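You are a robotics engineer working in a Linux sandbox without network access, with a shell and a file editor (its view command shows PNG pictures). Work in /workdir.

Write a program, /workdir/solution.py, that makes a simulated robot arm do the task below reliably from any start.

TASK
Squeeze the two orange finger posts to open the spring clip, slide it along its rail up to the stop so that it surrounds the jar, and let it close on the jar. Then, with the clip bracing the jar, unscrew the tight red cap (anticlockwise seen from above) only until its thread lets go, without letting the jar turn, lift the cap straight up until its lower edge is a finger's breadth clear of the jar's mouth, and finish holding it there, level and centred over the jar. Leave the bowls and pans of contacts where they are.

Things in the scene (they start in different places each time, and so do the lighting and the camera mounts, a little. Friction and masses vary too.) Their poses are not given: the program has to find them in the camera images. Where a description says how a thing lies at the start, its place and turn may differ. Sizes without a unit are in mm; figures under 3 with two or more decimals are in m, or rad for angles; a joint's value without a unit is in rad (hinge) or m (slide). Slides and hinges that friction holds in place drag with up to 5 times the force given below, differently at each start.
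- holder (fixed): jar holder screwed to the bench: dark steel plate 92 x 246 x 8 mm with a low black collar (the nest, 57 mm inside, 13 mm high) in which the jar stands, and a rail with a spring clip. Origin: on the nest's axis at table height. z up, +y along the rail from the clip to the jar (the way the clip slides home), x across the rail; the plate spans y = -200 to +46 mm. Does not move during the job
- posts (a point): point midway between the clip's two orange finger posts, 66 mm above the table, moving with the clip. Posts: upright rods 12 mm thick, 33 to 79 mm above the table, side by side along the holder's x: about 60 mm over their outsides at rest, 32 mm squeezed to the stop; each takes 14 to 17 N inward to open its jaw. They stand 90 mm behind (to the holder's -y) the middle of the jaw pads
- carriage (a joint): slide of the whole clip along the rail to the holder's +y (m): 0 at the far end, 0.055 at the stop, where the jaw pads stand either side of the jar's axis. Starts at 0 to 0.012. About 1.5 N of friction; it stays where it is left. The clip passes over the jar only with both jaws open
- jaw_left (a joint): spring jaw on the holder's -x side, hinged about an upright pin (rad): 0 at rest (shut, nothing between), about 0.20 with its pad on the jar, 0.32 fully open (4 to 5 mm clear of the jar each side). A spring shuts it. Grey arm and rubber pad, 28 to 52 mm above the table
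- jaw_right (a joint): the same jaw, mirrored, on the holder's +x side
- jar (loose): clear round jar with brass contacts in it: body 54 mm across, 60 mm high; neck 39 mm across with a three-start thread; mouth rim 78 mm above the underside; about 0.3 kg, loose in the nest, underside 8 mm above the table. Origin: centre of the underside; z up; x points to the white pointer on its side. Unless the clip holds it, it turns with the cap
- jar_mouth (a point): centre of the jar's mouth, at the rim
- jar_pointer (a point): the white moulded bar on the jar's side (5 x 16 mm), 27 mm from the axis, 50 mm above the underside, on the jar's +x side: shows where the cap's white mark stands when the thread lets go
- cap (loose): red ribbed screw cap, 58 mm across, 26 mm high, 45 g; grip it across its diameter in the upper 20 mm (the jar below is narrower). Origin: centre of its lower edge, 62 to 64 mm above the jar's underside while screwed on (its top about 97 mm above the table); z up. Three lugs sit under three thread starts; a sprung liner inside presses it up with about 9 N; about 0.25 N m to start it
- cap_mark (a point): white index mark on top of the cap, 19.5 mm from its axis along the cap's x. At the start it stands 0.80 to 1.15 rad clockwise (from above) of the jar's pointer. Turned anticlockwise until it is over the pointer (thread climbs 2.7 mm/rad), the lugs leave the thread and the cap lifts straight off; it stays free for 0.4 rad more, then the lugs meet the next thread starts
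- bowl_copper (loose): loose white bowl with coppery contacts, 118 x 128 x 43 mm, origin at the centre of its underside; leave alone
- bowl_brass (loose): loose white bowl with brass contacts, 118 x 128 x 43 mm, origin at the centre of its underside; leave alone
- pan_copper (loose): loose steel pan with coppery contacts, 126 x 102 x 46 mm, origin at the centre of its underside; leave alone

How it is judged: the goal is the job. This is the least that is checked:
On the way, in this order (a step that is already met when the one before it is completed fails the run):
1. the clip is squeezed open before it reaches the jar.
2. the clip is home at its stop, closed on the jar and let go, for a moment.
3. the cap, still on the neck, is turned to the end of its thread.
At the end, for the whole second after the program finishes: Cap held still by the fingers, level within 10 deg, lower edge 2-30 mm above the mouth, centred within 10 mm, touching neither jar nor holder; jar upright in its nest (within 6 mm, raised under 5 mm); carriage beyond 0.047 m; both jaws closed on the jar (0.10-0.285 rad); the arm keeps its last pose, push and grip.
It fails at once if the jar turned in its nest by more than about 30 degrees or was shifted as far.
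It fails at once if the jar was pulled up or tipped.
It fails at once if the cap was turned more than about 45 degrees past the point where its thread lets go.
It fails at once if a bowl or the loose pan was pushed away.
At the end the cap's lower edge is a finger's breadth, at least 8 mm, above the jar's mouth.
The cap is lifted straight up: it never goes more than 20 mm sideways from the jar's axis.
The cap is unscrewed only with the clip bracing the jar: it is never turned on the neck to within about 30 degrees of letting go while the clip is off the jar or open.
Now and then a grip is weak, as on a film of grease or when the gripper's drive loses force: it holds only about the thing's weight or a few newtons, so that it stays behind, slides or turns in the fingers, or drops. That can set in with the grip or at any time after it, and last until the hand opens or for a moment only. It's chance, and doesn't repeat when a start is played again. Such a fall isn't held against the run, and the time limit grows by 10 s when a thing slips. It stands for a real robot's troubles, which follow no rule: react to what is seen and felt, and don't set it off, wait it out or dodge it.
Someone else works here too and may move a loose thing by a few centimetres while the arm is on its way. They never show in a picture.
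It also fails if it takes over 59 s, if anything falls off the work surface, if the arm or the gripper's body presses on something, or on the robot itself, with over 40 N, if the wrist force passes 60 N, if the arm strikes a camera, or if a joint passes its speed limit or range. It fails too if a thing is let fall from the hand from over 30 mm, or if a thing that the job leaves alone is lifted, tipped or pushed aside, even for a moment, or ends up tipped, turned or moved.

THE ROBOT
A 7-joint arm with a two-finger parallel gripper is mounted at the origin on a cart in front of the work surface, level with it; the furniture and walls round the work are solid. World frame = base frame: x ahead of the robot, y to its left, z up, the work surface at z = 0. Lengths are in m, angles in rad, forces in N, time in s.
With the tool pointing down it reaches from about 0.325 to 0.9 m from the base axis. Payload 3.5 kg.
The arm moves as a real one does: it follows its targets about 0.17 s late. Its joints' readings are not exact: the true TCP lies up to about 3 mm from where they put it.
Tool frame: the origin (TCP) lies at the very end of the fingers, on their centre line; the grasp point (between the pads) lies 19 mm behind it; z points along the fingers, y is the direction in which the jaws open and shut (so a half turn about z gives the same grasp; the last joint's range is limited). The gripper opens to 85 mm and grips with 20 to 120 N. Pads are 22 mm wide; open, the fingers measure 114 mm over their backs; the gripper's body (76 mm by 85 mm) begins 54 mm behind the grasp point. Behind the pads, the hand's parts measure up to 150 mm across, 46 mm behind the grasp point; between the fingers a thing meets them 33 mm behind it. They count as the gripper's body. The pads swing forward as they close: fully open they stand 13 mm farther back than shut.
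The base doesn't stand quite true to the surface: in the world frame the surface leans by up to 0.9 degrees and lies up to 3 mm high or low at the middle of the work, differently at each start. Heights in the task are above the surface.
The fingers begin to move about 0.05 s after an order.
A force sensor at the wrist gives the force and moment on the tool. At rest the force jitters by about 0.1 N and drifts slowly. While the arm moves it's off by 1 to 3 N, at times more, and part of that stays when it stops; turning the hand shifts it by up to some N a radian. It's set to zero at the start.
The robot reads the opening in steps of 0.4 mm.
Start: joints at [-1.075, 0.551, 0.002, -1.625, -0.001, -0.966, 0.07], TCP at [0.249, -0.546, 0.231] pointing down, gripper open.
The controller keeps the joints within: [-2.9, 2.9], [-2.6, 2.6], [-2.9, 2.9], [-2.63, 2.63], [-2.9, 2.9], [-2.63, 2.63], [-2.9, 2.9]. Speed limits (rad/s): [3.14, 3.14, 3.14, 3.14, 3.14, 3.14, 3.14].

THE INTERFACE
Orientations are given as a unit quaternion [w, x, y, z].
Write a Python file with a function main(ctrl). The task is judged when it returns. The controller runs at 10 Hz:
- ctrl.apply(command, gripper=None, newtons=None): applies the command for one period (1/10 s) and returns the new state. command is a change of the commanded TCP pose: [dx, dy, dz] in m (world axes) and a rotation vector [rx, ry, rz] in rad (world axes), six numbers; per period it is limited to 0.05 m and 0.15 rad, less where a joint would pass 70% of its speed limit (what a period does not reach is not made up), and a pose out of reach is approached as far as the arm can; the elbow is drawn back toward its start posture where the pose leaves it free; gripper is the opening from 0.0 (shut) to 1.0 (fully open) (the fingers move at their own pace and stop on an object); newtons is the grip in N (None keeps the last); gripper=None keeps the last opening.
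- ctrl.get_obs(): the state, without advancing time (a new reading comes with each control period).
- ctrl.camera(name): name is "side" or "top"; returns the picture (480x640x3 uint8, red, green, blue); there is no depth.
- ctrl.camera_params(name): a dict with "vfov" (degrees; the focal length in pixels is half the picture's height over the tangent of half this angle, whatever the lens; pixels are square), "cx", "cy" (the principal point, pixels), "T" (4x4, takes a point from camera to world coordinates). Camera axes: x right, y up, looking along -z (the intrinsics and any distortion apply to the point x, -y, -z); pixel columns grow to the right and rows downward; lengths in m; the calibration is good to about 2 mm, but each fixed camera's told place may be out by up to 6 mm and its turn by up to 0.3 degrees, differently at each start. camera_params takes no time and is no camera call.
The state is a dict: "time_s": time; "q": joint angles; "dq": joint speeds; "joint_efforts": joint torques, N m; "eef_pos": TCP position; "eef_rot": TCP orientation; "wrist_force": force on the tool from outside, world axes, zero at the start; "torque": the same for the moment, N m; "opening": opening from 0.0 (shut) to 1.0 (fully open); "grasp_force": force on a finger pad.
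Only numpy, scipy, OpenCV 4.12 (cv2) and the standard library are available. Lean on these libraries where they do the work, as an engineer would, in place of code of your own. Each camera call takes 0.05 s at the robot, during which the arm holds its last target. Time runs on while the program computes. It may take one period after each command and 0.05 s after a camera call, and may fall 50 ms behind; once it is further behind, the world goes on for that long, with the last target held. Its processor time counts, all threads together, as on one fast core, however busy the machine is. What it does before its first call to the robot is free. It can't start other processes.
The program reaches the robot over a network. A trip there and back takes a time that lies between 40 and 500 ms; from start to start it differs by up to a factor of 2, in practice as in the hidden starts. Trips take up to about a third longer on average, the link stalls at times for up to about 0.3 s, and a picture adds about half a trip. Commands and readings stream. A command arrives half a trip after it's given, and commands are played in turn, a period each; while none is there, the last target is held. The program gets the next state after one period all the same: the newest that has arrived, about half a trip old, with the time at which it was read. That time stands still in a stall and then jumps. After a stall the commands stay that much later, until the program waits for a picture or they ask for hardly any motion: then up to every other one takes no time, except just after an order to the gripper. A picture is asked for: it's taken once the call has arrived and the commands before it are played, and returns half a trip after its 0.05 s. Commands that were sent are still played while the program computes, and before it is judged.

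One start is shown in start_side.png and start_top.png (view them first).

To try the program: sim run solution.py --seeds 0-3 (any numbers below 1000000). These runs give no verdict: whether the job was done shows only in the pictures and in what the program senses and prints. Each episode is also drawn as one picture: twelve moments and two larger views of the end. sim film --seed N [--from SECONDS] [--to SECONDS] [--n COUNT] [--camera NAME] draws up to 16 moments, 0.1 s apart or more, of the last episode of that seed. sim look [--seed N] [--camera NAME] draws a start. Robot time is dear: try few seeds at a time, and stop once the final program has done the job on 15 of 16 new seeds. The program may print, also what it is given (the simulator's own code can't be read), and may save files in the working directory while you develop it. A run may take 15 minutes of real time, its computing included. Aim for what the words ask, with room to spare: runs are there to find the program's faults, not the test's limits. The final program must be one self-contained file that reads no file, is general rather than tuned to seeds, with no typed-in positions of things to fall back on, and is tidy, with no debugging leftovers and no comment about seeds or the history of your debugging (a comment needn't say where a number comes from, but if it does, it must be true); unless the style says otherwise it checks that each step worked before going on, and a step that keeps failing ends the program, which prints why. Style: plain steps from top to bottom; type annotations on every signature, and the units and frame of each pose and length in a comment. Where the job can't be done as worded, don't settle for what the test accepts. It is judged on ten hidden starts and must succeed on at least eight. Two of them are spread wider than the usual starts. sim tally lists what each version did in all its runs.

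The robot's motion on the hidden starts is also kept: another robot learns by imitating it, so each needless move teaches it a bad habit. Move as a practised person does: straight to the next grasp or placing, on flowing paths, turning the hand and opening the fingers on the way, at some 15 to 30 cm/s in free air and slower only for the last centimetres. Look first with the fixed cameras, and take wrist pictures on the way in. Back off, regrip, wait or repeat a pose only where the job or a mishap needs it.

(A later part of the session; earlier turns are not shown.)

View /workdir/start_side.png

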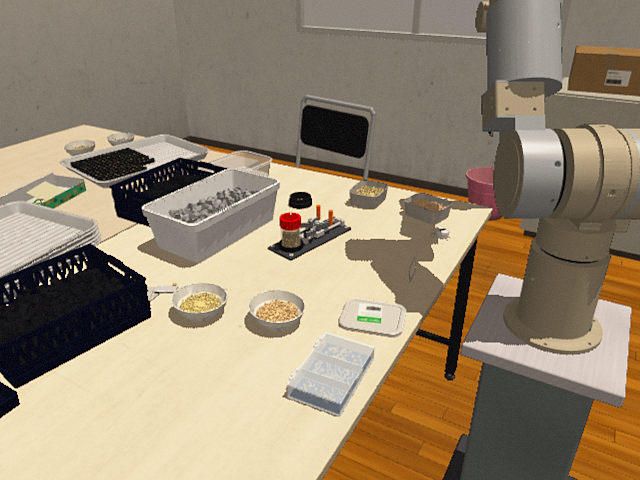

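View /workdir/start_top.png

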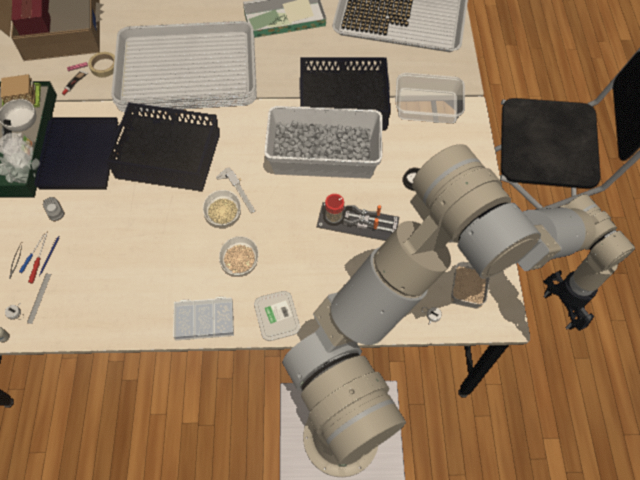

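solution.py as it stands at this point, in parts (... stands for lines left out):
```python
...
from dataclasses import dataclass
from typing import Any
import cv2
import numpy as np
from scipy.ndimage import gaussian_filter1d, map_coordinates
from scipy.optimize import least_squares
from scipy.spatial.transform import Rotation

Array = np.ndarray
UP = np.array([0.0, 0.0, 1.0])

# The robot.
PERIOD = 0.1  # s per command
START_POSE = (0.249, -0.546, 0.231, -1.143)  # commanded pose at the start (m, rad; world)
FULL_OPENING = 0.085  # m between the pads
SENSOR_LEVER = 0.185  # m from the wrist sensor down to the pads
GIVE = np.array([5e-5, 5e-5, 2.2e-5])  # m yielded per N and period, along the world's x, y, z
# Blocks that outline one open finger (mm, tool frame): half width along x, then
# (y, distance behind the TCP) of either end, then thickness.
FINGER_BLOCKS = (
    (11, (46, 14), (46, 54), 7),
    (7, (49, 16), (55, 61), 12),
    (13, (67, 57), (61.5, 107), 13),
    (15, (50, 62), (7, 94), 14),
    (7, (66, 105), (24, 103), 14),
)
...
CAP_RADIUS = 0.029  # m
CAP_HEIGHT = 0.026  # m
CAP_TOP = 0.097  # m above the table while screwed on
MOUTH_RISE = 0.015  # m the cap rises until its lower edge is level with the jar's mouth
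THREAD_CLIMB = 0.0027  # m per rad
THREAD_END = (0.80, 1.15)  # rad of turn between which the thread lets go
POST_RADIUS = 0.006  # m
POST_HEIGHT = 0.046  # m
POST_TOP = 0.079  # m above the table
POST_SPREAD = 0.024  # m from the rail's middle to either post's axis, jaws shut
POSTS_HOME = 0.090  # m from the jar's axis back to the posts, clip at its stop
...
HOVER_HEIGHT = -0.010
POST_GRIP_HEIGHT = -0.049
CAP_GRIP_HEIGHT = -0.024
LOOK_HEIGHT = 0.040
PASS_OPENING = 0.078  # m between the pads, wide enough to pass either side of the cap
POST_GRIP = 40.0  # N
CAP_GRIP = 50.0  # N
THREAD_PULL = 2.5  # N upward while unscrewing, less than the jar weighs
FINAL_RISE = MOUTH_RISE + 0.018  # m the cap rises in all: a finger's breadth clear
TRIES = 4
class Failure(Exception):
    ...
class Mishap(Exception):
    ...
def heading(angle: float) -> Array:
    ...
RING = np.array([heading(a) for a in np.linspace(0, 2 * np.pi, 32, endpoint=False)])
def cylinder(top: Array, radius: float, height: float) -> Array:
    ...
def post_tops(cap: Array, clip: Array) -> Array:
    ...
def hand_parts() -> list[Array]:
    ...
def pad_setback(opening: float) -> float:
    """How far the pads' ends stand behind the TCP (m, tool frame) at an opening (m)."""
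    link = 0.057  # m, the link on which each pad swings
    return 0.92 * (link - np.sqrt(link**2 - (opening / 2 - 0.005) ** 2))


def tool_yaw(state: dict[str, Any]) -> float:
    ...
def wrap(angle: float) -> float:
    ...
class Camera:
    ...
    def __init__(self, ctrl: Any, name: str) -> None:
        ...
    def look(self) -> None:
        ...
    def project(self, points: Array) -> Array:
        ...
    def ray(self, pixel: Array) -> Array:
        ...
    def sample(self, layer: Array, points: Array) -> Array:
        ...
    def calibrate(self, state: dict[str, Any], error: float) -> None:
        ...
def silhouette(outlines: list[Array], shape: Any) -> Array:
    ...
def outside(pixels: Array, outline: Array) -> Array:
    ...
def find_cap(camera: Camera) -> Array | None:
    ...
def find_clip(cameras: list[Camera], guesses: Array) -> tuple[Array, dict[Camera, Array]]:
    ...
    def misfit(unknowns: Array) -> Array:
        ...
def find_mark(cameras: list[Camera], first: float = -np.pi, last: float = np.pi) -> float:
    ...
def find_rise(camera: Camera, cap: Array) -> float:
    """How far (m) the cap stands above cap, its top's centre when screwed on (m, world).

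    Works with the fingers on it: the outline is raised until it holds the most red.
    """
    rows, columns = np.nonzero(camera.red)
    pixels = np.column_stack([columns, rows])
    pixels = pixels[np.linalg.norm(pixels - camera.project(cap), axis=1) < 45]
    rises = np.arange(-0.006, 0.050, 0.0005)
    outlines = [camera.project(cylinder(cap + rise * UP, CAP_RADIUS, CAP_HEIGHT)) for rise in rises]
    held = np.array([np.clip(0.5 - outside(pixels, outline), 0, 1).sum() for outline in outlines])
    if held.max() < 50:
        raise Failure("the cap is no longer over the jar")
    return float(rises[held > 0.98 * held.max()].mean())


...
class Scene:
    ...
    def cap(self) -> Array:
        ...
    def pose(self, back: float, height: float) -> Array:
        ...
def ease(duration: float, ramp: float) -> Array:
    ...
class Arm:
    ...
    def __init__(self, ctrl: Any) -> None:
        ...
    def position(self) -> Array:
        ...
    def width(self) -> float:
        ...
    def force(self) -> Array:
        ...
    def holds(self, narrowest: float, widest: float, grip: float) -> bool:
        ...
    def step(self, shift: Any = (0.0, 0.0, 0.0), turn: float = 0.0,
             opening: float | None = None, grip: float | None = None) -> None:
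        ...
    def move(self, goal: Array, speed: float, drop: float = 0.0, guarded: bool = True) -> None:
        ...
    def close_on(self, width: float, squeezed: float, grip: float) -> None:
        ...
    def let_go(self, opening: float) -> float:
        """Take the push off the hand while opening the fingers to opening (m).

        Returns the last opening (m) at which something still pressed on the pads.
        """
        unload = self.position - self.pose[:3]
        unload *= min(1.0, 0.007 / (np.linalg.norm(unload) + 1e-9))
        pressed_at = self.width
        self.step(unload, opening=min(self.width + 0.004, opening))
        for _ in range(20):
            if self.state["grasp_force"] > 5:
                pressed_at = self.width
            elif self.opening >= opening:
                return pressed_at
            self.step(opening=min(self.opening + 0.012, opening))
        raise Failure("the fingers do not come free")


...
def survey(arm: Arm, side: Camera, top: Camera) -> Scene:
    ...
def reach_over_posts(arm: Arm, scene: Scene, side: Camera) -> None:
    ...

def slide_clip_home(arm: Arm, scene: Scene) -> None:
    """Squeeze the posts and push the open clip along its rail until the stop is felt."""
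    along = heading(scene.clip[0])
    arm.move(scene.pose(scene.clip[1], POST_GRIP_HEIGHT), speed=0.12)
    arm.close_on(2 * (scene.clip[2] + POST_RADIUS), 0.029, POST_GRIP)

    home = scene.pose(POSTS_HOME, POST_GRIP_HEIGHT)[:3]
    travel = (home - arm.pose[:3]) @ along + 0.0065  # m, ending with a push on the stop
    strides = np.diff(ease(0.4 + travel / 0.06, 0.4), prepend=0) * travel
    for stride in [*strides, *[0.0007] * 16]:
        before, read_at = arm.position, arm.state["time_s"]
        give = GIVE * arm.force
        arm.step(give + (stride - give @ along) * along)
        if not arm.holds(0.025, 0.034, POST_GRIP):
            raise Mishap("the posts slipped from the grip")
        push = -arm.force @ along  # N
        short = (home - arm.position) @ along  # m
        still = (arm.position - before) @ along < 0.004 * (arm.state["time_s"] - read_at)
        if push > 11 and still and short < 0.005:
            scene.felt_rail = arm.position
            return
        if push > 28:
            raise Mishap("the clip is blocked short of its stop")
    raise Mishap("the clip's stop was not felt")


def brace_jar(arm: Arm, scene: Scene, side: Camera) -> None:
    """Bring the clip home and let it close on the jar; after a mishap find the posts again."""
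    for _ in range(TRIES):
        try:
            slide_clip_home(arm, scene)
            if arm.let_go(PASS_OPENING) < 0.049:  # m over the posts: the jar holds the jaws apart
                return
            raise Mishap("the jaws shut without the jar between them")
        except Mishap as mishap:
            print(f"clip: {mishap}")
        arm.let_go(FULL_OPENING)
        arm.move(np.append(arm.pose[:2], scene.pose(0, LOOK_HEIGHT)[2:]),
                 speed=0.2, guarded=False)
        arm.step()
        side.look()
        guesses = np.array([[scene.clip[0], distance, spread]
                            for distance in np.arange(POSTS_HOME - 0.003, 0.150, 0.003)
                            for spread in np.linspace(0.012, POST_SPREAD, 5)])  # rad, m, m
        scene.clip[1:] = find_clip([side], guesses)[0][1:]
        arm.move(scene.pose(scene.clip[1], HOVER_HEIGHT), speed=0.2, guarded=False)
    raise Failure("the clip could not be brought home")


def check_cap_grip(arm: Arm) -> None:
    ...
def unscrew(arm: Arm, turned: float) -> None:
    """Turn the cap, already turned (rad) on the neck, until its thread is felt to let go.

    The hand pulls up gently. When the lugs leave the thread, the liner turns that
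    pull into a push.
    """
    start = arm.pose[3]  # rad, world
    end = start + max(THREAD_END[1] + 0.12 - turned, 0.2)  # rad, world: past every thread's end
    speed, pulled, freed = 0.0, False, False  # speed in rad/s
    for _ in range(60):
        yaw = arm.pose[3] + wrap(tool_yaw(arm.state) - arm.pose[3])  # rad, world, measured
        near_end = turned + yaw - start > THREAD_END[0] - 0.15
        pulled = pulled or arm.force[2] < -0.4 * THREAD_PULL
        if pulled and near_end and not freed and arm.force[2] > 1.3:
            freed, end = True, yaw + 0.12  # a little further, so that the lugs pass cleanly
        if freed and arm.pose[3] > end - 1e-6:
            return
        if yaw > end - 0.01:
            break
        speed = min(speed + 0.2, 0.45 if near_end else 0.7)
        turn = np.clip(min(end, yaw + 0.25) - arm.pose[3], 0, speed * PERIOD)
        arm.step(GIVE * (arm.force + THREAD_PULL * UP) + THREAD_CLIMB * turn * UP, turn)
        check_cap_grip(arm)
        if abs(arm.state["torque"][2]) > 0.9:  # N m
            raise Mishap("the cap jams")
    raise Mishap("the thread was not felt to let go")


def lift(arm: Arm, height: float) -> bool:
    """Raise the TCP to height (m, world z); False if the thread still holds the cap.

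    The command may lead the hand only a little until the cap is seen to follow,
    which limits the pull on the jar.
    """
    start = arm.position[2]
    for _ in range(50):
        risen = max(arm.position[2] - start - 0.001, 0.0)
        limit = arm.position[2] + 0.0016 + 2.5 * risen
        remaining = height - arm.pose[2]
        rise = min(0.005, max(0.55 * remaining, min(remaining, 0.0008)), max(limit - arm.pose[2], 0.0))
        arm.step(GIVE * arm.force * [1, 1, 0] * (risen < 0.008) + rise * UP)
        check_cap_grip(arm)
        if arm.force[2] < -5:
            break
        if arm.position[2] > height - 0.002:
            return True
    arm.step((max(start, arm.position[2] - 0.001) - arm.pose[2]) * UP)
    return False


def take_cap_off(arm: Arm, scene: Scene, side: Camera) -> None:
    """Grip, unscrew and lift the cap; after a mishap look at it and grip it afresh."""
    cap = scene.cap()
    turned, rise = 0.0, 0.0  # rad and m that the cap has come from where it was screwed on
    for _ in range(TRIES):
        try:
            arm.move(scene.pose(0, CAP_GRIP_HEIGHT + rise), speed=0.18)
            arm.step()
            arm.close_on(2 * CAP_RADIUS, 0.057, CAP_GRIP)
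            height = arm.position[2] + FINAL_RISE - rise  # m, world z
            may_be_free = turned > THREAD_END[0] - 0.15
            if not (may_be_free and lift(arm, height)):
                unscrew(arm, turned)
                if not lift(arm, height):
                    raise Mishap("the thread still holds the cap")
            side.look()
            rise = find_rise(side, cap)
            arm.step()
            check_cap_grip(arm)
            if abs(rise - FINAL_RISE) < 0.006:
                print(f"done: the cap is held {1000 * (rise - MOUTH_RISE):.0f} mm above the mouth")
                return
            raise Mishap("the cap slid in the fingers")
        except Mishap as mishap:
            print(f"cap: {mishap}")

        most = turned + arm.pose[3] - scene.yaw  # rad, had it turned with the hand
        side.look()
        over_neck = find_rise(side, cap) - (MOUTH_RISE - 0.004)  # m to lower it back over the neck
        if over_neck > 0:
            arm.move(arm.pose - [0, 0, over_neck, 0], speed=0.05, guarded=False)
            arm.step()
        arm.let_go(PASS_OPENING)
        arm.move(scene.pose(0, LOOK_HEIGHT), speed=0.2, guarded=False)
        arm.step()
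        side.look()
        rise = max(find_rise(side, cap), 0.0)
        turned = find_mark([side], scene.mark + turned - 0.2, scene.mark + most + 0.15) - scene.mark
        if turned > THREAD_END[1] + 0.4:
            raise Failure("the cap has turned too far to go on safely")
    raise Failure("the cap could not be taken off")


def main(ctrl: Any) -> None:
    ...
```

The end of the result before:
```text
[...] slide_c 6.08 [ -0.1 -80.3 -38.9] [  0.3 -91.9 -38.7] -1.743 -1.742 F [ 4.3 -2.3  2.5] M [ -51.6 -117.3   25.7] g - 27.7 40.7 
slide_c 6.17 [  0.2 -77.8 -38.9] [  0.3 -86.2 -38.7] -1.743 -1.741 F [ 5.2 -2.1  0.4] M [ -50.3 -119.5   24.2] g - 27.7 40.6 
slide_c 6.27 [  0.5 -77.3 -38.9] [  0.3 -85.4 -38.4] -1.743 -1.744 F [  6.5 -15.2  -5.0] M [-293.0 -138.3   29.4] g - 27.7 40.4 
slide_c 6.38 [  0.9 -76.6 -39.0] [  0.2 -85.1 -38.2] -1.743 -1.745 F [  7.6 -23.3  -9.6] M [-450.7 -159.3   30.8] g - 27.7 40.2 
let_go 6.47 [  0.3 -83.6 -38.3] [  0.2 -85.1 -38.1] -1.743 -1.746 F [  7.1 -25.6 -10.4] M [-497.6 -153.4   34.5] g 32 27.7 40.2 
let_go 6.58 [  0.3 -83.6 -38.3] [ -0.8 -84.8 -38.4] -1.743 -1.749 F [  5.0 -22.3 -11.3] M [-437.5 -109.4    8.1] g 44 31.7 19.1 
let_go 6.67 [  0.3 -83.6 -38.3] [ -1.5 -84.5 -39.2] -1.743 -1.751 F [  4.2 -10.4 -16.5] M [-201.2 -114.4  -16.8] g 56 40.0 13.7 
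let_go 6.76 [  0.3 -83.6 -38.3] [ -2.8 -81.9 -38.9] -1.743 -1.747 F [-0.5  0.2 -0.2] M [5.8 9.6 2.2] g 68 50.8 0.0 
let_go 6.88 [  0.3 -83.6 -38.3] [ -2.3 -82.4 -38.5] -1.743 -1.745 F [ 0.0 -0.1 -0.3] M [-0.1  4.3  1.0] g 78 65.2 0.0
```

```bash
cd /workdir; python3 - <<'E'
s=open('solution.py').read()
def rep(a,b):
    global s
    assert s.count(a)==1,a
    s=s.replace(a,b)
a=s.index("    home = scene.pose(POSTS_HOME"); b=s.index("def brace_jar(")
s=s[:a]+'''    home = scene.pose(POSTS_HOME, POST_GRIP_HEIGHT)[:3]  # m, world
    travel = (home - arm.pose[:3]) @ along + 0.0055  # m, ending with a push on the stop
    strides = np.diff(ease(0.4 + travel / 0.06, 0.4), prepend=0) * travel  # m per period
    still = False
    for index in range(len(strides) + 25):
        creep = 0.0008 if still else 0.0  # m, once the planned travel is used up
        stride = strides[index] if index < len(strides) else creep
        before, read_at = arm.position, arm.state["time_s"]
        give = GIVE * arm.force
        arm.step(give + (stride - give @ along) * along)
        if not arm.holds(0.025, 0.034, POST_GRIP):
            raise Mishap("the posts slipped from the grip")
        push = -arm.force @ along  # N
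        short = (home - arm.position) @ along  # m
        still = (arm.position - before) @ along < 0.005 * (arm.state["time_s"] - read_at)
        if short < 0.005 and (push > 18 or push > 11 and still):
            scene.felt_rail = arm.position
            return
        if push > 28:
            raise Mishap("the clip is blocked short of its stop")
        if short < -0.012:
            break
    raise Mishap("the clip's stop was not felt")


'''+s[b:]
rep('''        arm.step(GIVE * (arm.force + THREAD_PULL * UP) + THREAD_CLIMB * turn * UP, turn)
''','''        excess = np.minimum(arm.force + THREAD_PULL * UP, [np.inf, np.inf, 4.0])  # N, world
        arm.step(GIVE * excess + THREAD_CLIMB * turn * UP, turn)
''')
rep('''    start = arm.position[2]
    for _ in range(50):
        risen = max(arm.position[2] - start - 0.001, 0.0)
        limit = arm.position[2] + 0.0016 + 2.5 * risen
        remaining = height - arm.pose[2]
        rise = min(0.005, max(0.55 * remaining, min(remaining, 0.0008)), max(limit - arm.pose[2], 0.0))
        arm.step(GIVE * arm.force * [1, 1, 0] * (risen < 0.008) + rise * UP)
''','''    start = arm.position[2]  # m, world z
    for _ in range(60):
        risen = max(arm.position[2] - start - 0.001, 0.0)  # m beyond the play of the thread
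        allowed = max(arm.position[2] + 0.0016 + 2.5 * risen - arm.pose[2], 0.0)  # m
        remaining = height - arm.pose[2]  # m
        wanted = min(remaining, np.clip(0.55 * remaining, 0.0008, 0.005))  # m, easing off
        give = GIVE * arm.force * [1, 1, 0] if risen < 0.008 else 0.0  # m, while on the neck
        arm.step(give + min(wanted, allowed) * UP)
''')
rep("    cap = scene.cap()\n    turned","    cap = scene.cap()  # m, world\n    turned")
rep('''        most = turned + arm''','''        # Put the cap back over the neck, let go, and see how it stands now.
        most = turned + arm''')
rep("(MOUTH_RISE - 0.004)  # m to lower it back over the neck","(MOUTH_RISE - 0.004)  # m")
rep('''        turned = find_mark([side], scene.mark + turned - 0.2, scene.mark + most + 0.15) - scene.mark
''','''        mark = find_mark([side], scene.mark + turned - 0.2, scene.mark + most + 0.15)
        turned = mark - scene.mark
''')
rep("    rises = np.arange(-0.006, 0.050, 0.0005)\n","    rises = np.arange(-0.006, 0.050, 0.0005)  # m\n")
rep("        unload = self.position - self.pose[:3]\n","        unload = self.position - self.pose[:3]  # m, world\n")
rep("FULL_OPENING = 0.085  # m between the pads","FULL_OPENING = 0.085  # m between the pads")
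rep("    link = 0.057  # m, the link on which each pad swings\n    return 0.92 * (link","    link = 0.057  # m, radius of the arc on which each pad is taken to swing\n    return 0.92 * (link")
open('solution.py','w').write(s)
E
sed -n '/^def survey/,$p' solution.py; awk 'length>105' solution.py; sim run solution.py --seeds 100-103
```

```text
def survey(arm: Arm, side: Camera, top: Camera) -> Scene:
    """Find the clip, the cap and its mark in the first pictures."""
    top.calibrate(arm.ctrl.get_obs(), error=0.0025)
    guesses = np.array([[rail, distance, POST_SPREAD] for rail in np.radians(np.arange(360))
                        for distance in (0.132, 0.137, 0.142, 0.147)])  # rad, m, m
    clip, cap_pixels = find_clip([side, top], guesses)
    scene = Scene(clip, cap_pixels, find_mark([side, top]))

    # Of the two yaws that straddle the rail, take the one that leaves the last joint room.
    x, y, _ = scene.cap()
    bearing = np.arctan2(y, x)  # rad, world: about the first joint's angle
    last_joint = (bearing - clip[0] + 0.45) % np.pi - 0.45  # rad
    scene.yaw = bearing - last_joint
    return scene


def reach_over_posts(arm: Arm, scene: Scene, side: Camera) -> None:
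    """Swing in over the posts and check the side camera against the hand there."""
    arm.move(scene.pose(scene.clip[1], HOVER_HEIGHT), speed=0.28, drop=0.08)
    arm.step()
    arm.step()  # the arm catches up, so that picture and reading agree
    side.look()
    side.calibrate(arm.ctrl.get_obs(), error=0.0012)


def slide_clip_home(arm: Arm, scene: Scene) -> None:
    """Squeeze the posts and push the open clip along its rail until the stop is felt."""
    along = heading(scene.clip[0])
    arm.move(scene.pose(scene.clip[1], POST_GRIP_HEIGHT), speed=0.12)
    arm.close_on(2 * (scene.clip[2] + POST_RADIUS), 0.029, POST_GRIP)

    home = scene.pose(POSTS_HOME, POST_GRIP_HEIGHT)[:3]  # m, world
    travel = (home - arm.pose[:3]) @ along + 0.0055  # m, ending with a push on the stop
    strides = np.diff(ease(0.4 + travel / 0.06, 0.4), prepend=0) * travel  # m per period
    still = False
    for index in range(len(strides) + 25):
        creep = 0.0008 if still else 0.0  # m, once the planned travel is used up
        stride = strides[index] if index < len(strides) else creep
        before, read_at = arm.position, arm.state["time_s"]
        give = GIVE * arm.force
        arm.step(give + (stride - give @ along) * along)
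        if not arm.holds(0.025, 0.034, POST_GRIP):
            raise Mishap("the posts slipped from the grip")
        push = -arm.force @ along  # N
        short = (home - arm.position) @ along  # m
        still = (arm.position - before) @ along < 0.005 * (arm.state["time_s"] - read_at)
        if short < 0.005 and (push > 18 or push > 11 and still):
            scene.felt_rail = arm.position
            return
        if push > 28:
            raise Mishap("the clip is blocked short of its stop")
        if short < -0.012:
            break
    raise Mishap("the clip's stop was not felt")


def brace_jar(arm: Arm, scene: Scene, side: Camera) -> None:
    """Bring the clip home and let it close on the jar; after a mishap find the posts again."""
    for _ in range(TRIES):
        try:
            slide_clip_home(arm, scene)
            if arm.let_go(PASS_OPENING) < 0.049:  # m over the posts: the jar holds the jaws apart
                return
            raise Mishap("the jaws shut without the jar between them")
        except Mishap as mishap:
            print(f"clip: {mishap}")
        arm.let_go(FULL_OPENING)
        arm.move(np.append(arm.pose[:2], scene.pose(0, LOOK_HEIGHT)[2:]),
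                 speed=0.2, guarded=False)
        arm.step()
        side.look()
        guesses = np.array([[scene.clip[0], distance, spread]
                            for distance in np.arange(POSTS_HOME - 0.003, 0.150, 0.003)
                            for spread in np.linspace(0.012, POST_SPREAD, 5)])  # rad, m, m
        scene.clip[1:] = find_clip([side], guesses)[0][1:]
        arm.move(scene.pose(scene.clip[1], HOVER_HEIGHT), speed=0.2, guarded=False)
    raise Failure("the clip could not be brought home")


def check_cap_grip(arm: Arm) -> None:
    """Raise a Mishap unless the fingers hold the cap firmly."""
    if not arm.holds(0.053, 0.061, CAP_GRIP):
        raise Mishap("the grip on the cap gave way")


def unscrew(arm: Arm, turned: float) -> None:
    """Turn the cap, already turned (rad) on the neck, until its thread is felt to let go.

    The hand pulls up gently. When the lugs leave the thread, the liner turns that
    pull into a push.
    """
    start = arm.pose[3]  # rad, world
    end = start + max(THREAD_END[1] + 0.12 - turned, 0.2)  # rad, world: past every thread's end
    speed, pulled, freed = 0.0, False, False  # speed in rad/s
    for _ in range(60):
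        yaw = arm.pose[3] + wrap(tool_yaw(arm.state) - arm.pose[3])  # rad, world, measured
        near_end = turned + yaw - start > THREAD_END[0] - 0.15
        pulled = pulled or arm.force[2] < -0.4 * THREAD_PULL
        if pulled and near_end and not freed and arm.force[2] > 1.3:
            freed, end = True, yaw + 0.12  # a little further, so that the lugs pass cleanly
        if freed and arm.pose[3] > end - 1e-6:
            return
        if yaw > end - 0.01:
            break
        speed = min(speed + 0.2, 0.45 if near_end else 0.7)
        turn = np.clip(min(end, yaw + 0.25) - arm.pose[3], 0, speed * PERIOD)
        excess = np.minimum(arm.force + THREAD_PULL * UP, [np.inf, np.inf, 4.0])  # N, world
        arm.step(GIVE * excess + THREAD_CLIMB * turn * UP, turn)
        check_cap_grip(arm)
        if abs(arm.state["torque"][2]) > 0.9:  # N m
            raise Mishap("the cap jams")
    raise Mishap("the thread was not felt to let go")


def lift(arm: Arm, height: float) -> bool:
    """Raise the TCP to height (m, world z); False if the thread still holds the cap.

    The command may lead the hand only a little until the cap is seen to follow,
    which limits the pull on the jar.
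    """
    start = arm.position[2]  # m, world z
    for _ in range(60):
        risen = max(arm.position[2] - start - 0.001, 0.0)  # m beyond the play of the thread
        allowed = max(arm.position[2] + 0.0016 + 2.5 * risen - arm.pose[2], 0.0)  # m
        remaining = height - arm.pose[2]  # m
        wanted = min(remaining, np.clip(0.55 * remaining, 0.0008, 0.005))  # m, easing off
        give = GIVE * arm.force * [1, 1, 0] if risen < 0.008 else 0.0  # m, while on the neck
        arm.step(give + min(wanted, allowed) * UP)
        check_cap_grip(arm)
        if arm.force[2] < -5:
            break
        if arm.position[2] > height - 0.002:
            return True
    arm.step((max(start, arm.position[2] - 0.001) - arm.pose[2]) * UP)
    return False


def take_cap_off(arm: Arm, scene: Scene, side: Camera) -> None:
    """Grip, unscrew and lift the cap; after a mishap look at it and grip it afresh."""
    cap = scene.cap()  # m, world
    turned, rise = 0.0, 0.0  # rad and m that the cap has come from where it was screwed on
    for _ in range(TRIES):
        try:
            arm.move(scene.pose(0, CAP_GRIP_HEIGHT + rise), speed=0.18)
            arm.step()
            arm.close_on(2 * CAP_RADIUS, 0.057, CAP_GRIP)
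            height = arm.position[2] + FINAL_RISE - rise  # m, world z
            may_be_free = turned > THREAD_END[0] - 0.15
            if not (may_be_free and lift(arm, height)):
                unscrew(arm, turned)
                if not lift(arm, height):
                    raise Mishap("the thread still holds the cap")
            side.look()
            rise = find_rise(side, cap)
            arm.step()
            check_cap_grip(arm)
            if abs(rise - FINAL_RISE) < 0.006:
                print(f"done: the cap is held {1000 * (rise - MOUTH_RISE):.0f} mm above the mouth")
                return
            raise Mishap("the cap slid in the fingers")
        except Mishap as mishap:
            print(f"cap: {mishap}")

        # Put the cap back over the neck, let go, and see how it stands now.
        most = turned + arm.pose[3] - scene.yaw  # rad, had it turned with the hand
        side.look()
        over_neck = find_rise(side, cap) - (MOUTH_RISE - 0.004)  # m
        if over_neck > 0:
            arm.move(arm.pose - [0, 0, over_neck, 0], speed=0.05, guarded=False)
            arm.step()
        arm.let_go(PASS_OPENING)
        arm.move(scene.pose(0, LOOK_HEIGHT), speed=0.2, guarded=False)
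        arm.step()
        side.look()
        rise = max(find_rise(side, cap), 0.0)
        mark = find_mark([side], scene.mark + turned - 0.2, scene.mark + most + 0.15)
        turned = mark - scene.mark
        if turned > THREAD_END[1] + 0.4:
            raise Failure("the cap has turned too far to go on safely")
    raise Failure("the cap could not be taken off")


def main(ctrl: Any) -> None:
    """Do the job, or stop and print why it cannot be done."""
    side, top = Camera(ctrl, "side"), Camera(ctrl, "top")
    arm = Arm(ctrl)
    try:
        scene = survey(arm, side, top)
        reach_over_posts(arm, scene, side)
        brace_jar(arm, scene, side)
        take_cap_off(arm, scene, side)
    except (Failure, Mishap) as reason:
        print(f"stopped: {reason}")
        parts += [cylinder(top, POST_RADIUS, 0.018) for top in post_tops(cap, guesses[best])[posts_shown]]
seed 100: ran (13.92 s, 0.08 s of it while the program computed)
  peaks (forces smoothed over 0.04 s; joint_speed as a share of its limit): {'wrist_N': 17.14, 'joint_speed': 0.28}
  printed:
    done: the cap is held 16 mm above the mouth
seed 101: ran (15.5 s, 0.1 s of it while the program computed)
  peaks (forces smoothed over 0.04 s; joint_speed as a share of its limit): {'wrist_N': 11.96, 'joint_speed': 0.19}
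  printed:
    done: the cap is held 20 mm above the mouth
seed 102: ran (15.71 s, 0.1 s of it while the program computed)
  peaks (forces smoothed over 0.04 s; joint_speed as a share of its limit): {'wrist_N': 19.12, 'joint_speed': 0.26}
  printed:
    done: the cap is held 17 mm above the mouth
seed 103: ran (13.44 s, 0.12 s of it while the program computed)
  peaks (forces smoothed over 0.04 s; joint_speed as a share of its limit): {'wrist_N': 21.39, 'joint_speed': 0.17}
  printed:
    done: the cap is held 16 mm above the mouth
seed 100 drawn, picture: /workdir/pics/film_43_100.png
seed 101 drawn, picture: /workdir/pics/film_43_101.png
seed 102 drawn, picture: /workdir/pics/film_43_102.png
seed 103 drawn, picture: /workdir/pics/film_43_103.png
4 run
```

```bash
cd /workdir; python3 - <<'E'
s=open('solution.py').read()
s=s.replace("        parts += [cylinder(top, POST_RADIUS, 0.018) for top in post_tops(cap, guesses[best])[posts_shown]]","        parts += [cylinder(top, POST_RADIUS, 0.018)  # lower down, the jaws may hide a post\n                  for top in post_tops(cap, guesses[best])[posts_shown]]")
open('solution.py','w').write(s)
E
for r in 200-203 204-207; do sim run solution.py --seeds $r | grep -v -e drawn -e printed; done; ls pics | grep film | tail -8
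```

```text
seed 200: ran (14.34 s, 0.13 s of it while the program computed)
  peaks (forces smoothed over 0.04 s; joint_speed as a share of its limit): {'wrist_N': 21.79, 'joint_speed': 0.2}
    done: the cap is held 17 mm above the mouth
seed 201: ran (15.41 s, 0.12 s of it while the program computed)
  peaks (forces smoothed over 0.04 s; joint_speed as a share of its limit): {'wrist_N': 14.09, 'joint_speed': 0.24}
    done: the cap is held 18 mm above the mouth
seed 202: ran (13.87 s, 0.1 s of it while the program computed)
  peaks (forces smoothed over 0.04 s; joint_speed as a share of its limit): {'wrist_N': 25.27, 'joint_speed': 0.17}
    done: the cap is held 17 mm above the mouth
seed 203: ran (15.2 s, 0.12 s of it while the program computed)
  peaks (forces smoothed over 0.04 s; joint_speed as a share of its limit): {'wrist_N': 21.9, 'joint_speed': 0.18}
    done: the cap is held 20 mm above the mouth
4 run
seed 204: ran (15.12 s, 0.14 s of it while the program computed)
  peaks (forces smoothed over 0.04 s; joint_speed as a share of its limit): {'wrist_N': 18.06, 'joint_speed': 0.19}
    done: the cap is held 20 mm above the mouth
seed 205: ran (20.77 s, 0.13 s of it while the program computed)
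  peaks (forces smoothed over 0.04 s; joint_speed as a share of its limit): {'wrist_N': 19.46, 'joint_speed': 0.24}
    cap: the grip on the cap gave way
    cap: the grip on the cap gave way
    done: the cap is held 17 mm above the mouth
seed 206: ran (19.47 s, 0.13 s of it while the program computed)
  peaks (forces smoothed over 0.04 s; joint_speed as a share of its limit): {'wrist_N': 22.01, 'joint_speed': 0.19}
    cap: the grip on the cap gave way
    cap: the grip on the cap gave way
    done: the cap is held 17 mm above the mouth
seed 207: ran (13.72 s, 0.11 s of it while the program computed)
  peaks (forces smoothed over 0.04 s; joint_speed as a share of its limit): {'wrist_N': 16.9, 'joint_speed': 0.18}
    done: the cap is held 17 mm above the mouth
4 run
film_47_200.png
film_47_201.png
film_47_202.png
film_47_203.png
film_51_204.png
film_51_205.png
film_51_206.png
film_51_207.png
```

```bash
cd /workdir; sim film --seed 205 --from 8.5 --to 17.5 --n 16 --camera side; sim film --seed 206 --from 8 --to 16 --n 16 --camera side; sim tally | tail -4
```

```text
picture: /workdir/pics/part_0_205.png
picture: /workdir/pics/part_1_206.png
version 15, dev_A.py: 1 runs, on seeds 14; peak wrist force 22 N, highest fall 0 mm, largest shift of a thing to be left alone 0 mm
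version 16, dev.py: 5 runs, on seeds 20,25,27,30,42; peak wrist force 30 N, highest fall 0 mm, largest shift of a thing to be left alone 1 mm
version 17, solution.py: 4 runs, on seeds 100-103; peak wrist force 21 N, highest fall 0 mm, largest shift of a thing to be left alone 1 mm
version 18, solution.py as it stands: 8 runs, on seeds 200-207; peak wrist force 25 N, highest fall 1 mm, largest shift of a thing to be left alone 1 mm
```

View /workdir/pics/part_0_205.png

View /workdir/pics/part_1_206.png

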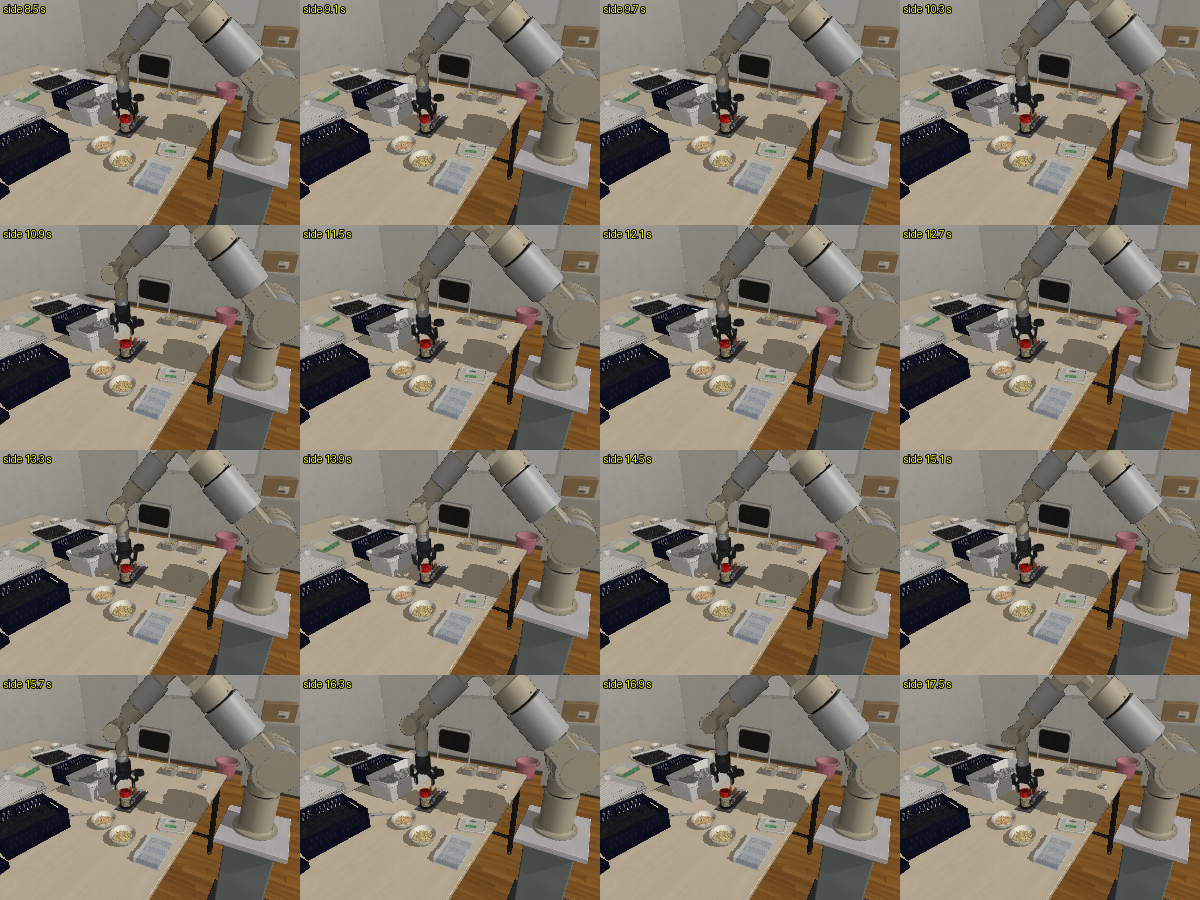

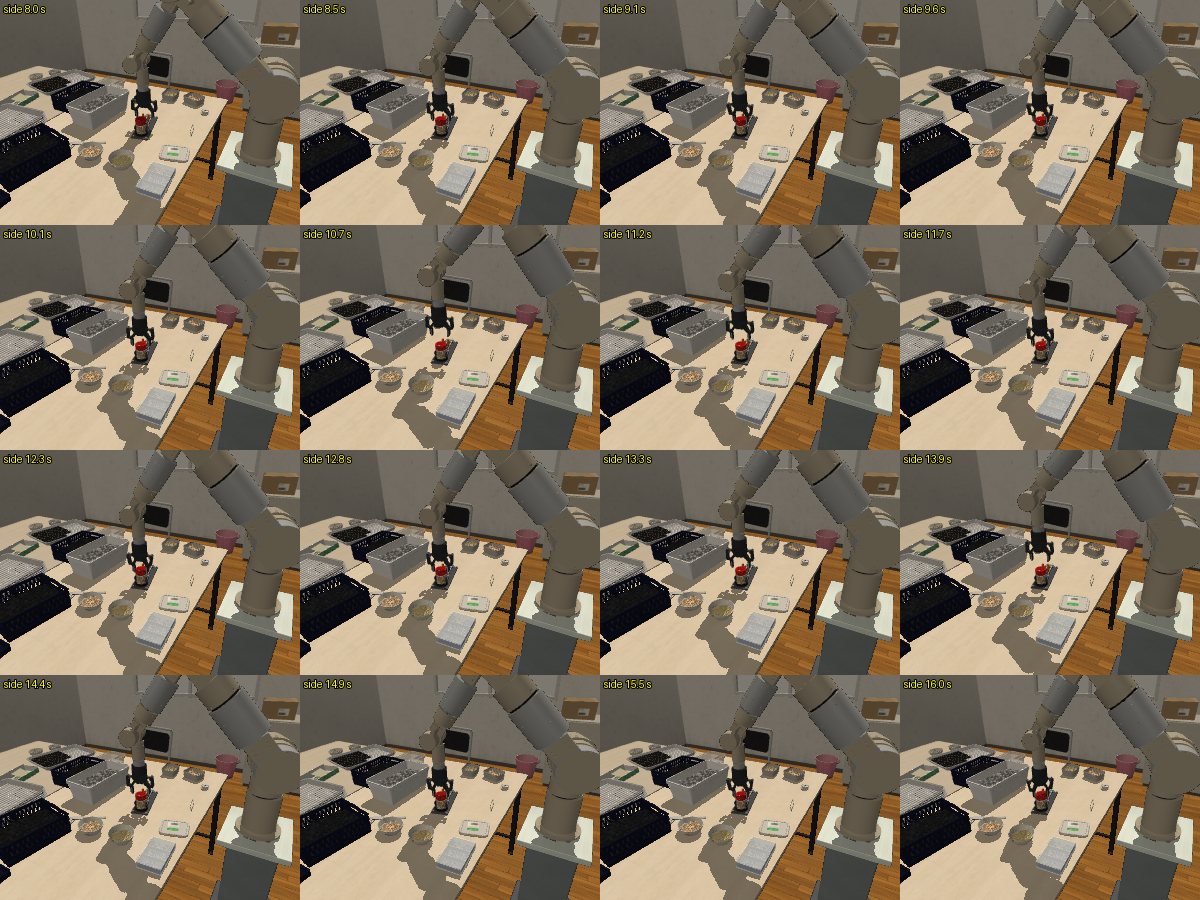

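```bash
cd /workdir; cat solution.py harness.py > dev.py; sim run dev.py --seeds 205-206 | grep -v -e drawn -e printed; python3 - <<'E'
import pickle,glob
for f in sorted(glob.glob('data/p_*.pkl'))[-2:]:
    L=pickle.load(open(f,'rb'))['log']
    print(' '.join('%s%.0f/%.0f'%(l[0][0],l[3]['opening']*85,l[3]['grasp_force']) for l in L if l[0] in('unscrew','lift','close_o') and l[3]['time_s']>8))
E
sim tally | cut -c1-170
```

```text
seed 205: ran (13.85 s, 0.12 s of it while the program computed)
  peaks (forces smoothed over 0.04 s; joint_speed as a share of its limit): {'wrist_N': 19.48, 'joint_speed': 0.2}
    done: the cap is held 18 mm above the mouth
    cap [634.1 138.   96.3] rail 97 first [1.3 0.2 0.2] second [-0.1  0.1  0.1] cams [('side', 0.0012), ('top', 0.0025)] end [ 0.6 -1.3 10.8]
seed 206: ran (13.87 s, 0.12 s of it while the program computed)
  peaks (forces smoothed over 0.04 s; joint_speed as a share of its limit): {'wrist_N': 22.61, 'joint_speed': 0.19}
    done: the cap is held 19 mm above the mouth
    cap [567.9  99.7  93.8] rail 104 first [-4.  -0.2  3.9] second [-0.8  0.7  0.5] cams [('side', 0.0012), ('top', 0.0025)] end [ 1.  -1.5 11. ]
2 run
c78/0 c72/0 c66/0 c60/0 c56/53 u56/53 u56/53 u56/53 u56/53 u56/53 u56/53 u56/53 u56/53 u56/53 u56/53 u56/53 u56/53 u56/53 u56/53 u56/53 u56/53 u56/54 u56/54 l56/54 l56/54 l56/54 l56/53 l56/53 l56/53 l56/53 l56/53 l56/53 l56/53 l56/53 l56/53 l56/53 l56/53
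c78/0 c76/0 c70/0 c62/0 c58/1 c56/53 u56/53 u56/53 u56/53 u56/53 u56/53 u56/53 u56/53 u56/53 u56/53 u56/53 u56/53 u56/53 u56/53 u56/54 u56/54 l56/54 l56/54 l56/54 l56/54 l56/54 l56/54 l56/54 l56/54 l56/54 l56/54 l56/54 l56/54 l56/54 l56/54 l56/54 l56/54 l56/54
versions 1-7: 26 runs
version 8, dev_C.py: 1 runs, on seeds 9; peak wrist force 29 N, highest fall 10 mm, largest shift of a thing to be left alone 0 mm
version 9, dev_D.py: 1 runs, on seeds 10; peak wrist force 17 N, highest fall 0 mm, largest shift of a thing to be left alone 0 mm
version 10, dev_E.py: 1 runs, on seeds 11; peak wrist force 17 N, highest fall 0 mm, largest shift of a thing to be left alone 2 mm
version 11, dev_F.py: 1 runs, on seeds 12; peak wrist force 19 N, highest fall 0 mm, largest shift of a thing to be left alone 0 mm
version 12, dev_G.py: 1 runs, on seeds 13; peak wrist force 20 N, highest fall 0 mm, largest shift of a thing to be left alone 0 mm
version 13, dev_B.py: 1 runs, on seeds 8; peak wrist force 22 N, highest fall 0 mm, largest shift of a thing to be left alone 0 mm
version 14, dev_G.py: 1 runs, on seeds 1; peak wrist force 15 N, highest fall 0 mm, largest shift of a thing to be left alone 0 mm
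version 15, dev_A.py: 1 runs, on seeds 14; peak wrist force 22 N, highest fall 0 mm, largest shift of a thing to be left alone 0 mm
version 16, dev.py: 5 runs, on seeds 20,25,27,30,42; peak wrist force 30 N, highest fall 0 mm, largest shift of a thing to be left alone 1 mm
version 17, solution.py: 4 runs, on seeds 100-103; peak wrist force 21 N, highest fall 0 mm, largest shift of a thing to be left alone 1 mm
version 18, solution.py as it stands: 8 runs, on seeds 200-207; peak wrist force 25 N, highest fall 1 mm, largest shift of a thing to be left alone 1 mm
version 19, dev.py: 2 runs, on seeds 205-206; peak wrist force 23 N, highest fall 0 mm, largest shift of a thing to be left alone 0 mm
```

```bash
cd /workdir; sed -i 's/^TRIES = 4/TRIES = 6/' solution.py; for r in 300-303 304-307 308-311 312-315; do sim run solution.py --seeds $r | grep -v -e drawn -e printed -e '^4 run' | sed 's/peaks (.*limit)://'; done; sim tally | tail -1
python3 - <<'E'
import cv2,glob,numpy as np
t=[]
for s in range(300,316):
    im=cv2.imread(glob.glob(f'pics/film_*_{s}.png')[0])[675:,600:]; f=im.astype(int)
    m=((f[...,2]>2*f[...,1])&(abs(f[...,1]-f[...,0])<18)&(f[...,2]>50)).astype(np.uint8); m[:,:170]=0;m[:,420:]=0;m[:130]=0
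    n,l,st,c=cv2.connectedComponentsWithStats(m); u,v=c[1+st[1:,4].argmax()].astype(int)
    c=cv2.resize(im[v-28:v+52,u-35:u+55],None,fx=5,fy=5,interpolation=cv2.INTER_CUBIC); cv2.putText(c,str(s),(5,390),0,1,(255,0,0),2); t.append(c)
cv2.imwrite('m.png',np.vstack([np.hstack(t[i:i+4]) for i in range(0,16,4)]))
E
```

View /workdir/m.png

```text
seed 300: ran (14.14 s, 0.1 s of it while the program computed)
   {'wrist_N': 19.34, 'joint_speed': 0.19}
    done: the cap is held 18 mm above the mouth
seed 301: ran (14.81 s, 0.13 s of it while the program computed)
   {'wrist_N': 16.84, 'joint_speed': 0.16}
    done: the cap is held 17 mm above the mouth
seed 302: ran (13.93 s, 0.1 s of it while the program computed)
   {'wrist_N': 15.36, 'joint_speed': 0.19}
    done: the cap is held 18 mm above the mouth
seed 303: ran (14.13 s, 0.13 s of it while the program computed)
   {'wrist_N': 16.02, 'joint_speed': 0.24}
    done: the cap is held 18 mm above the mouth
seed 304: ran (15.67 s, 0.11 s of it while the program computed)
   {'wrist_N': 19.23, 'joint_speed': 0.25}
    done: the cap is held 18 mm above the mouth
seed 305: ran (14.75 s, 0.13 s of it while the program computed)
   {'wrist_N': 16.26, 'joint_speed': 0.21}
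    done: the cap is held 18 mm above the mouth
seed 306: ran (14.18 s, 0.12 s of it while the program computed)
   {'wrist_N': 17.5, 'joint_speed': 0.19}
    done: the cap is held 19 mm above the mouth
seed 307: ran (14.27 s, 0.12 s of it while the program computed)
   {'wrist_N': 20.46, 'joint_speed': 0.17}
    done: the cap is held 18 mm above the mouth
seed 308: ran (15.42 s, 0.12 s of it while the program computed)
   {'wrist_N': 15.85, 'joint_speed': 0.24}
    done: the cap is held 19 mm above the mouth
seed 309: ran (12.95 s, 0.07 s of it while the program computed)
   {'wrist_N': 17.8, 'joint_speed': 0.27}
    done: the cap is held 17 mm above the mouth
seed 310: ran (20.73 s, 0.14 s of it while the program computed)
   {'wrist_N': 23.25, 'joint_speed': 0.18}
    cap: the grip on the cap gave way
    cap: the grip on the cap gave way
    done: the cap is held 16 mm above the mouth
seed 311: ran (14.42 s, 0.11 s of it while the program computed)
   {'wrist_N': 21.97, 'joint_speed': 0.18}
    done: the cap is held 19 mm above the mouth
seed 312: ran (14.42 s, 0.13 s of it while the program computed)
   {'wrist_N': 15.98, 'joint_speed': 0.25}
    done: the cap is held 18 mm above the mouth
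seed 313: ran (15.7 s, 0.12 s of it while the program computed)
   {'wrist_N': 14.07, 'joint_speed': 0.22}
    done: the cap is held 18 mm above the mouth
seed 314: ran (13.24 s, 0.07 s of it while the program computed)
   {'wrist_N': 16.44, 'joint_speed': 0.19}
    done: the cap is held 17 mm above the mouth
seed 315: ran (13.27 s, 0.12 s of it while the program computed)
   {'wrist_N': 18.92, 'joint_speed': 0.2}
    done: the cap is held 18 mm above the mouth
version 20, solution.py as it stands: 16 runs, on seeds 300-315; peak wrist force 23 N, highest fall 0 mm, largest shift of a thing to be left alone 1 mm
```

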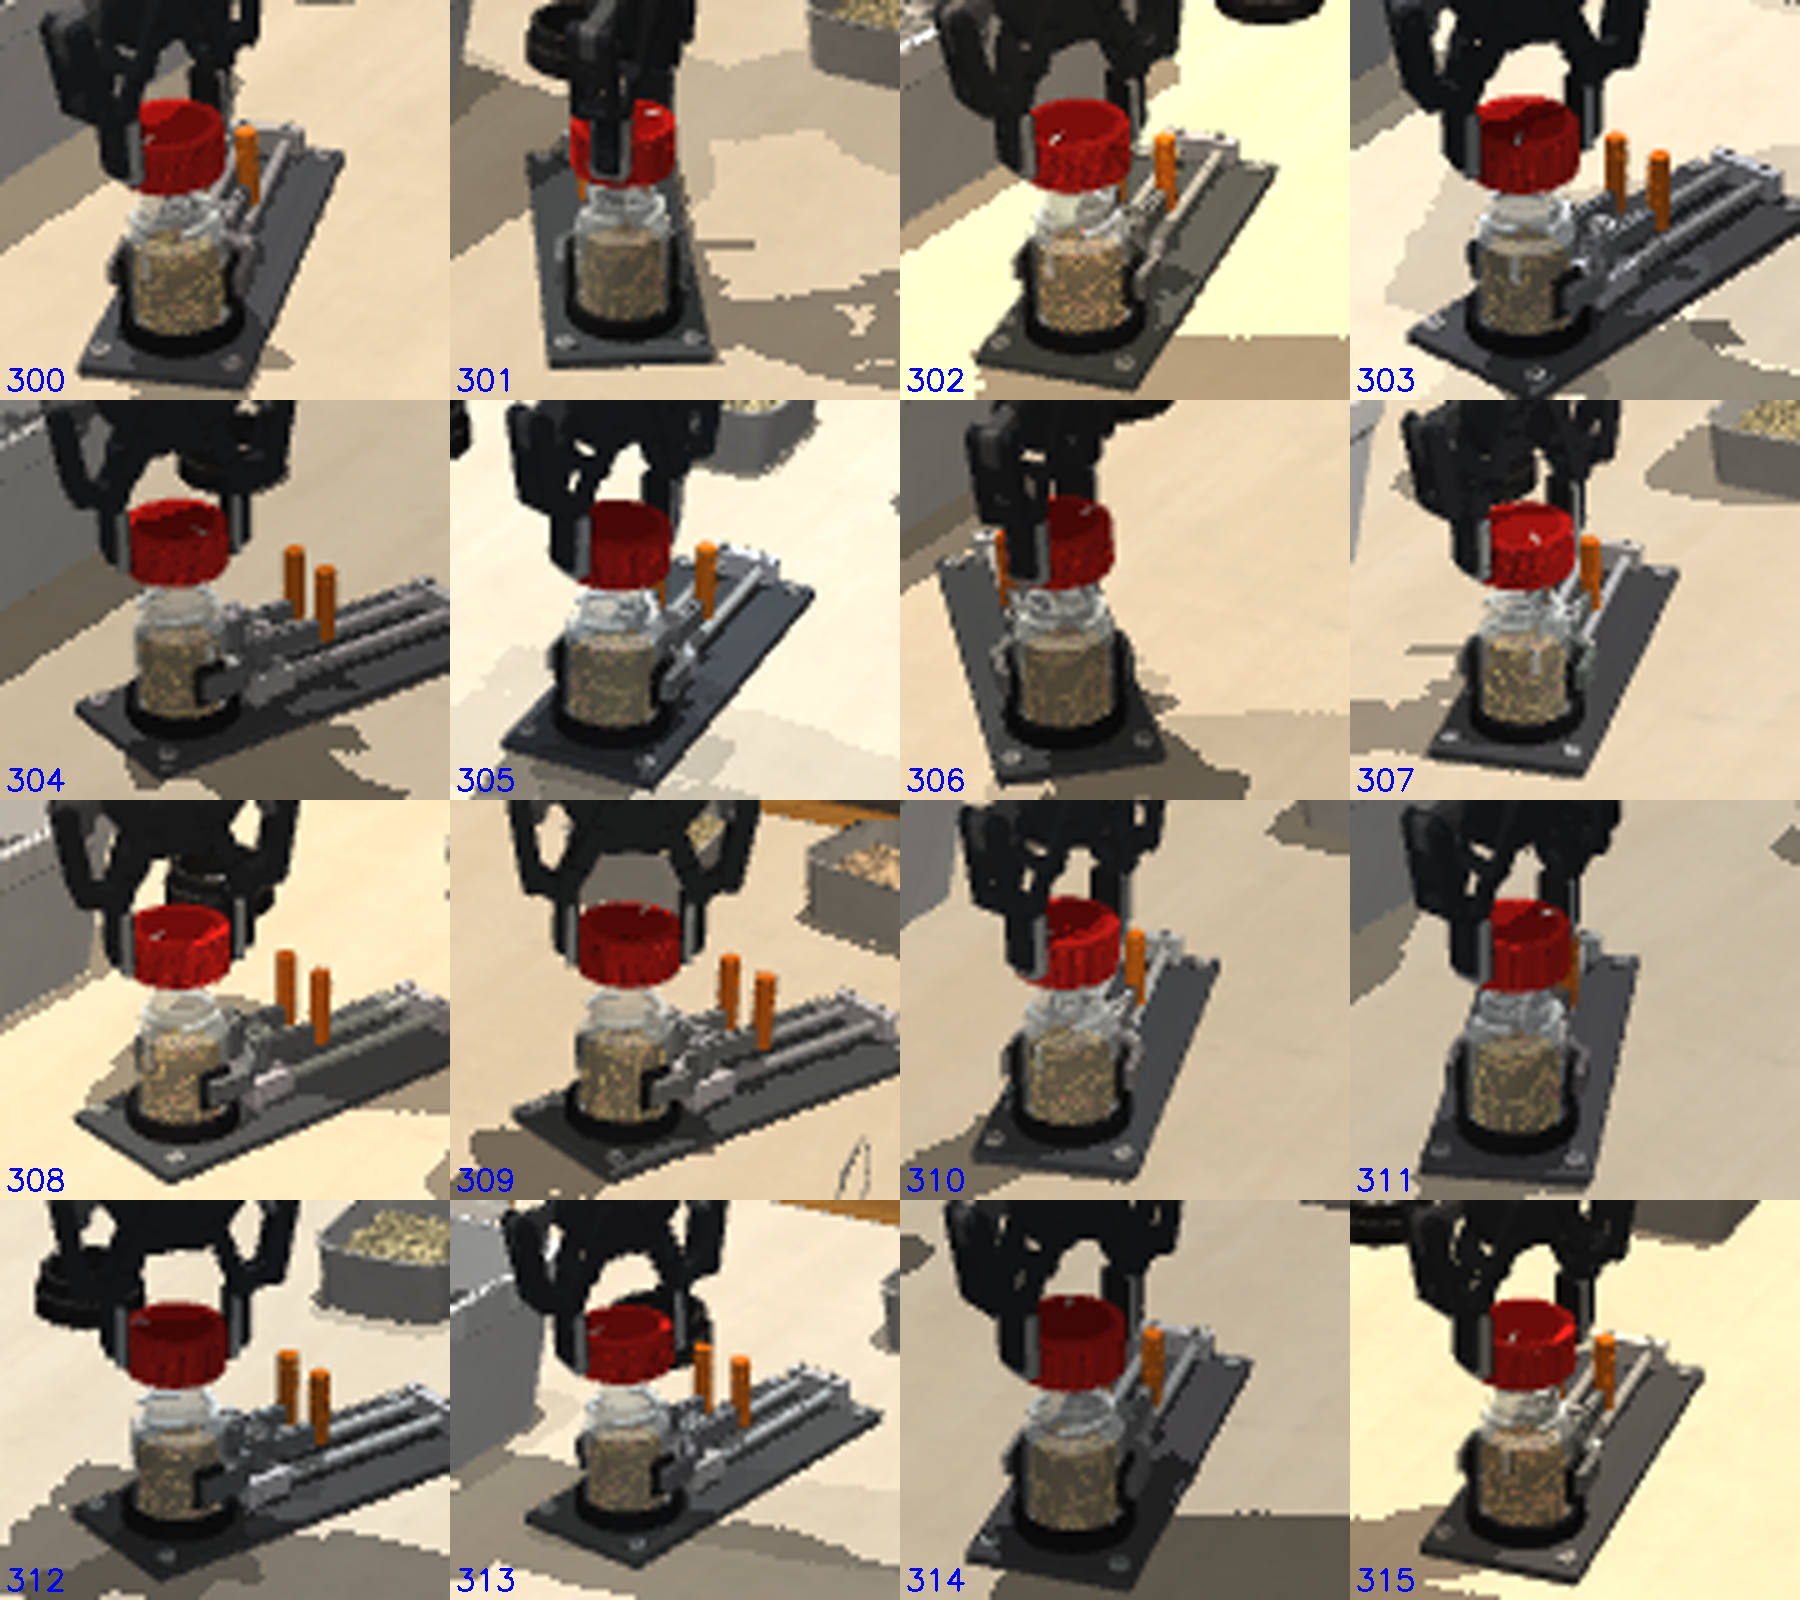

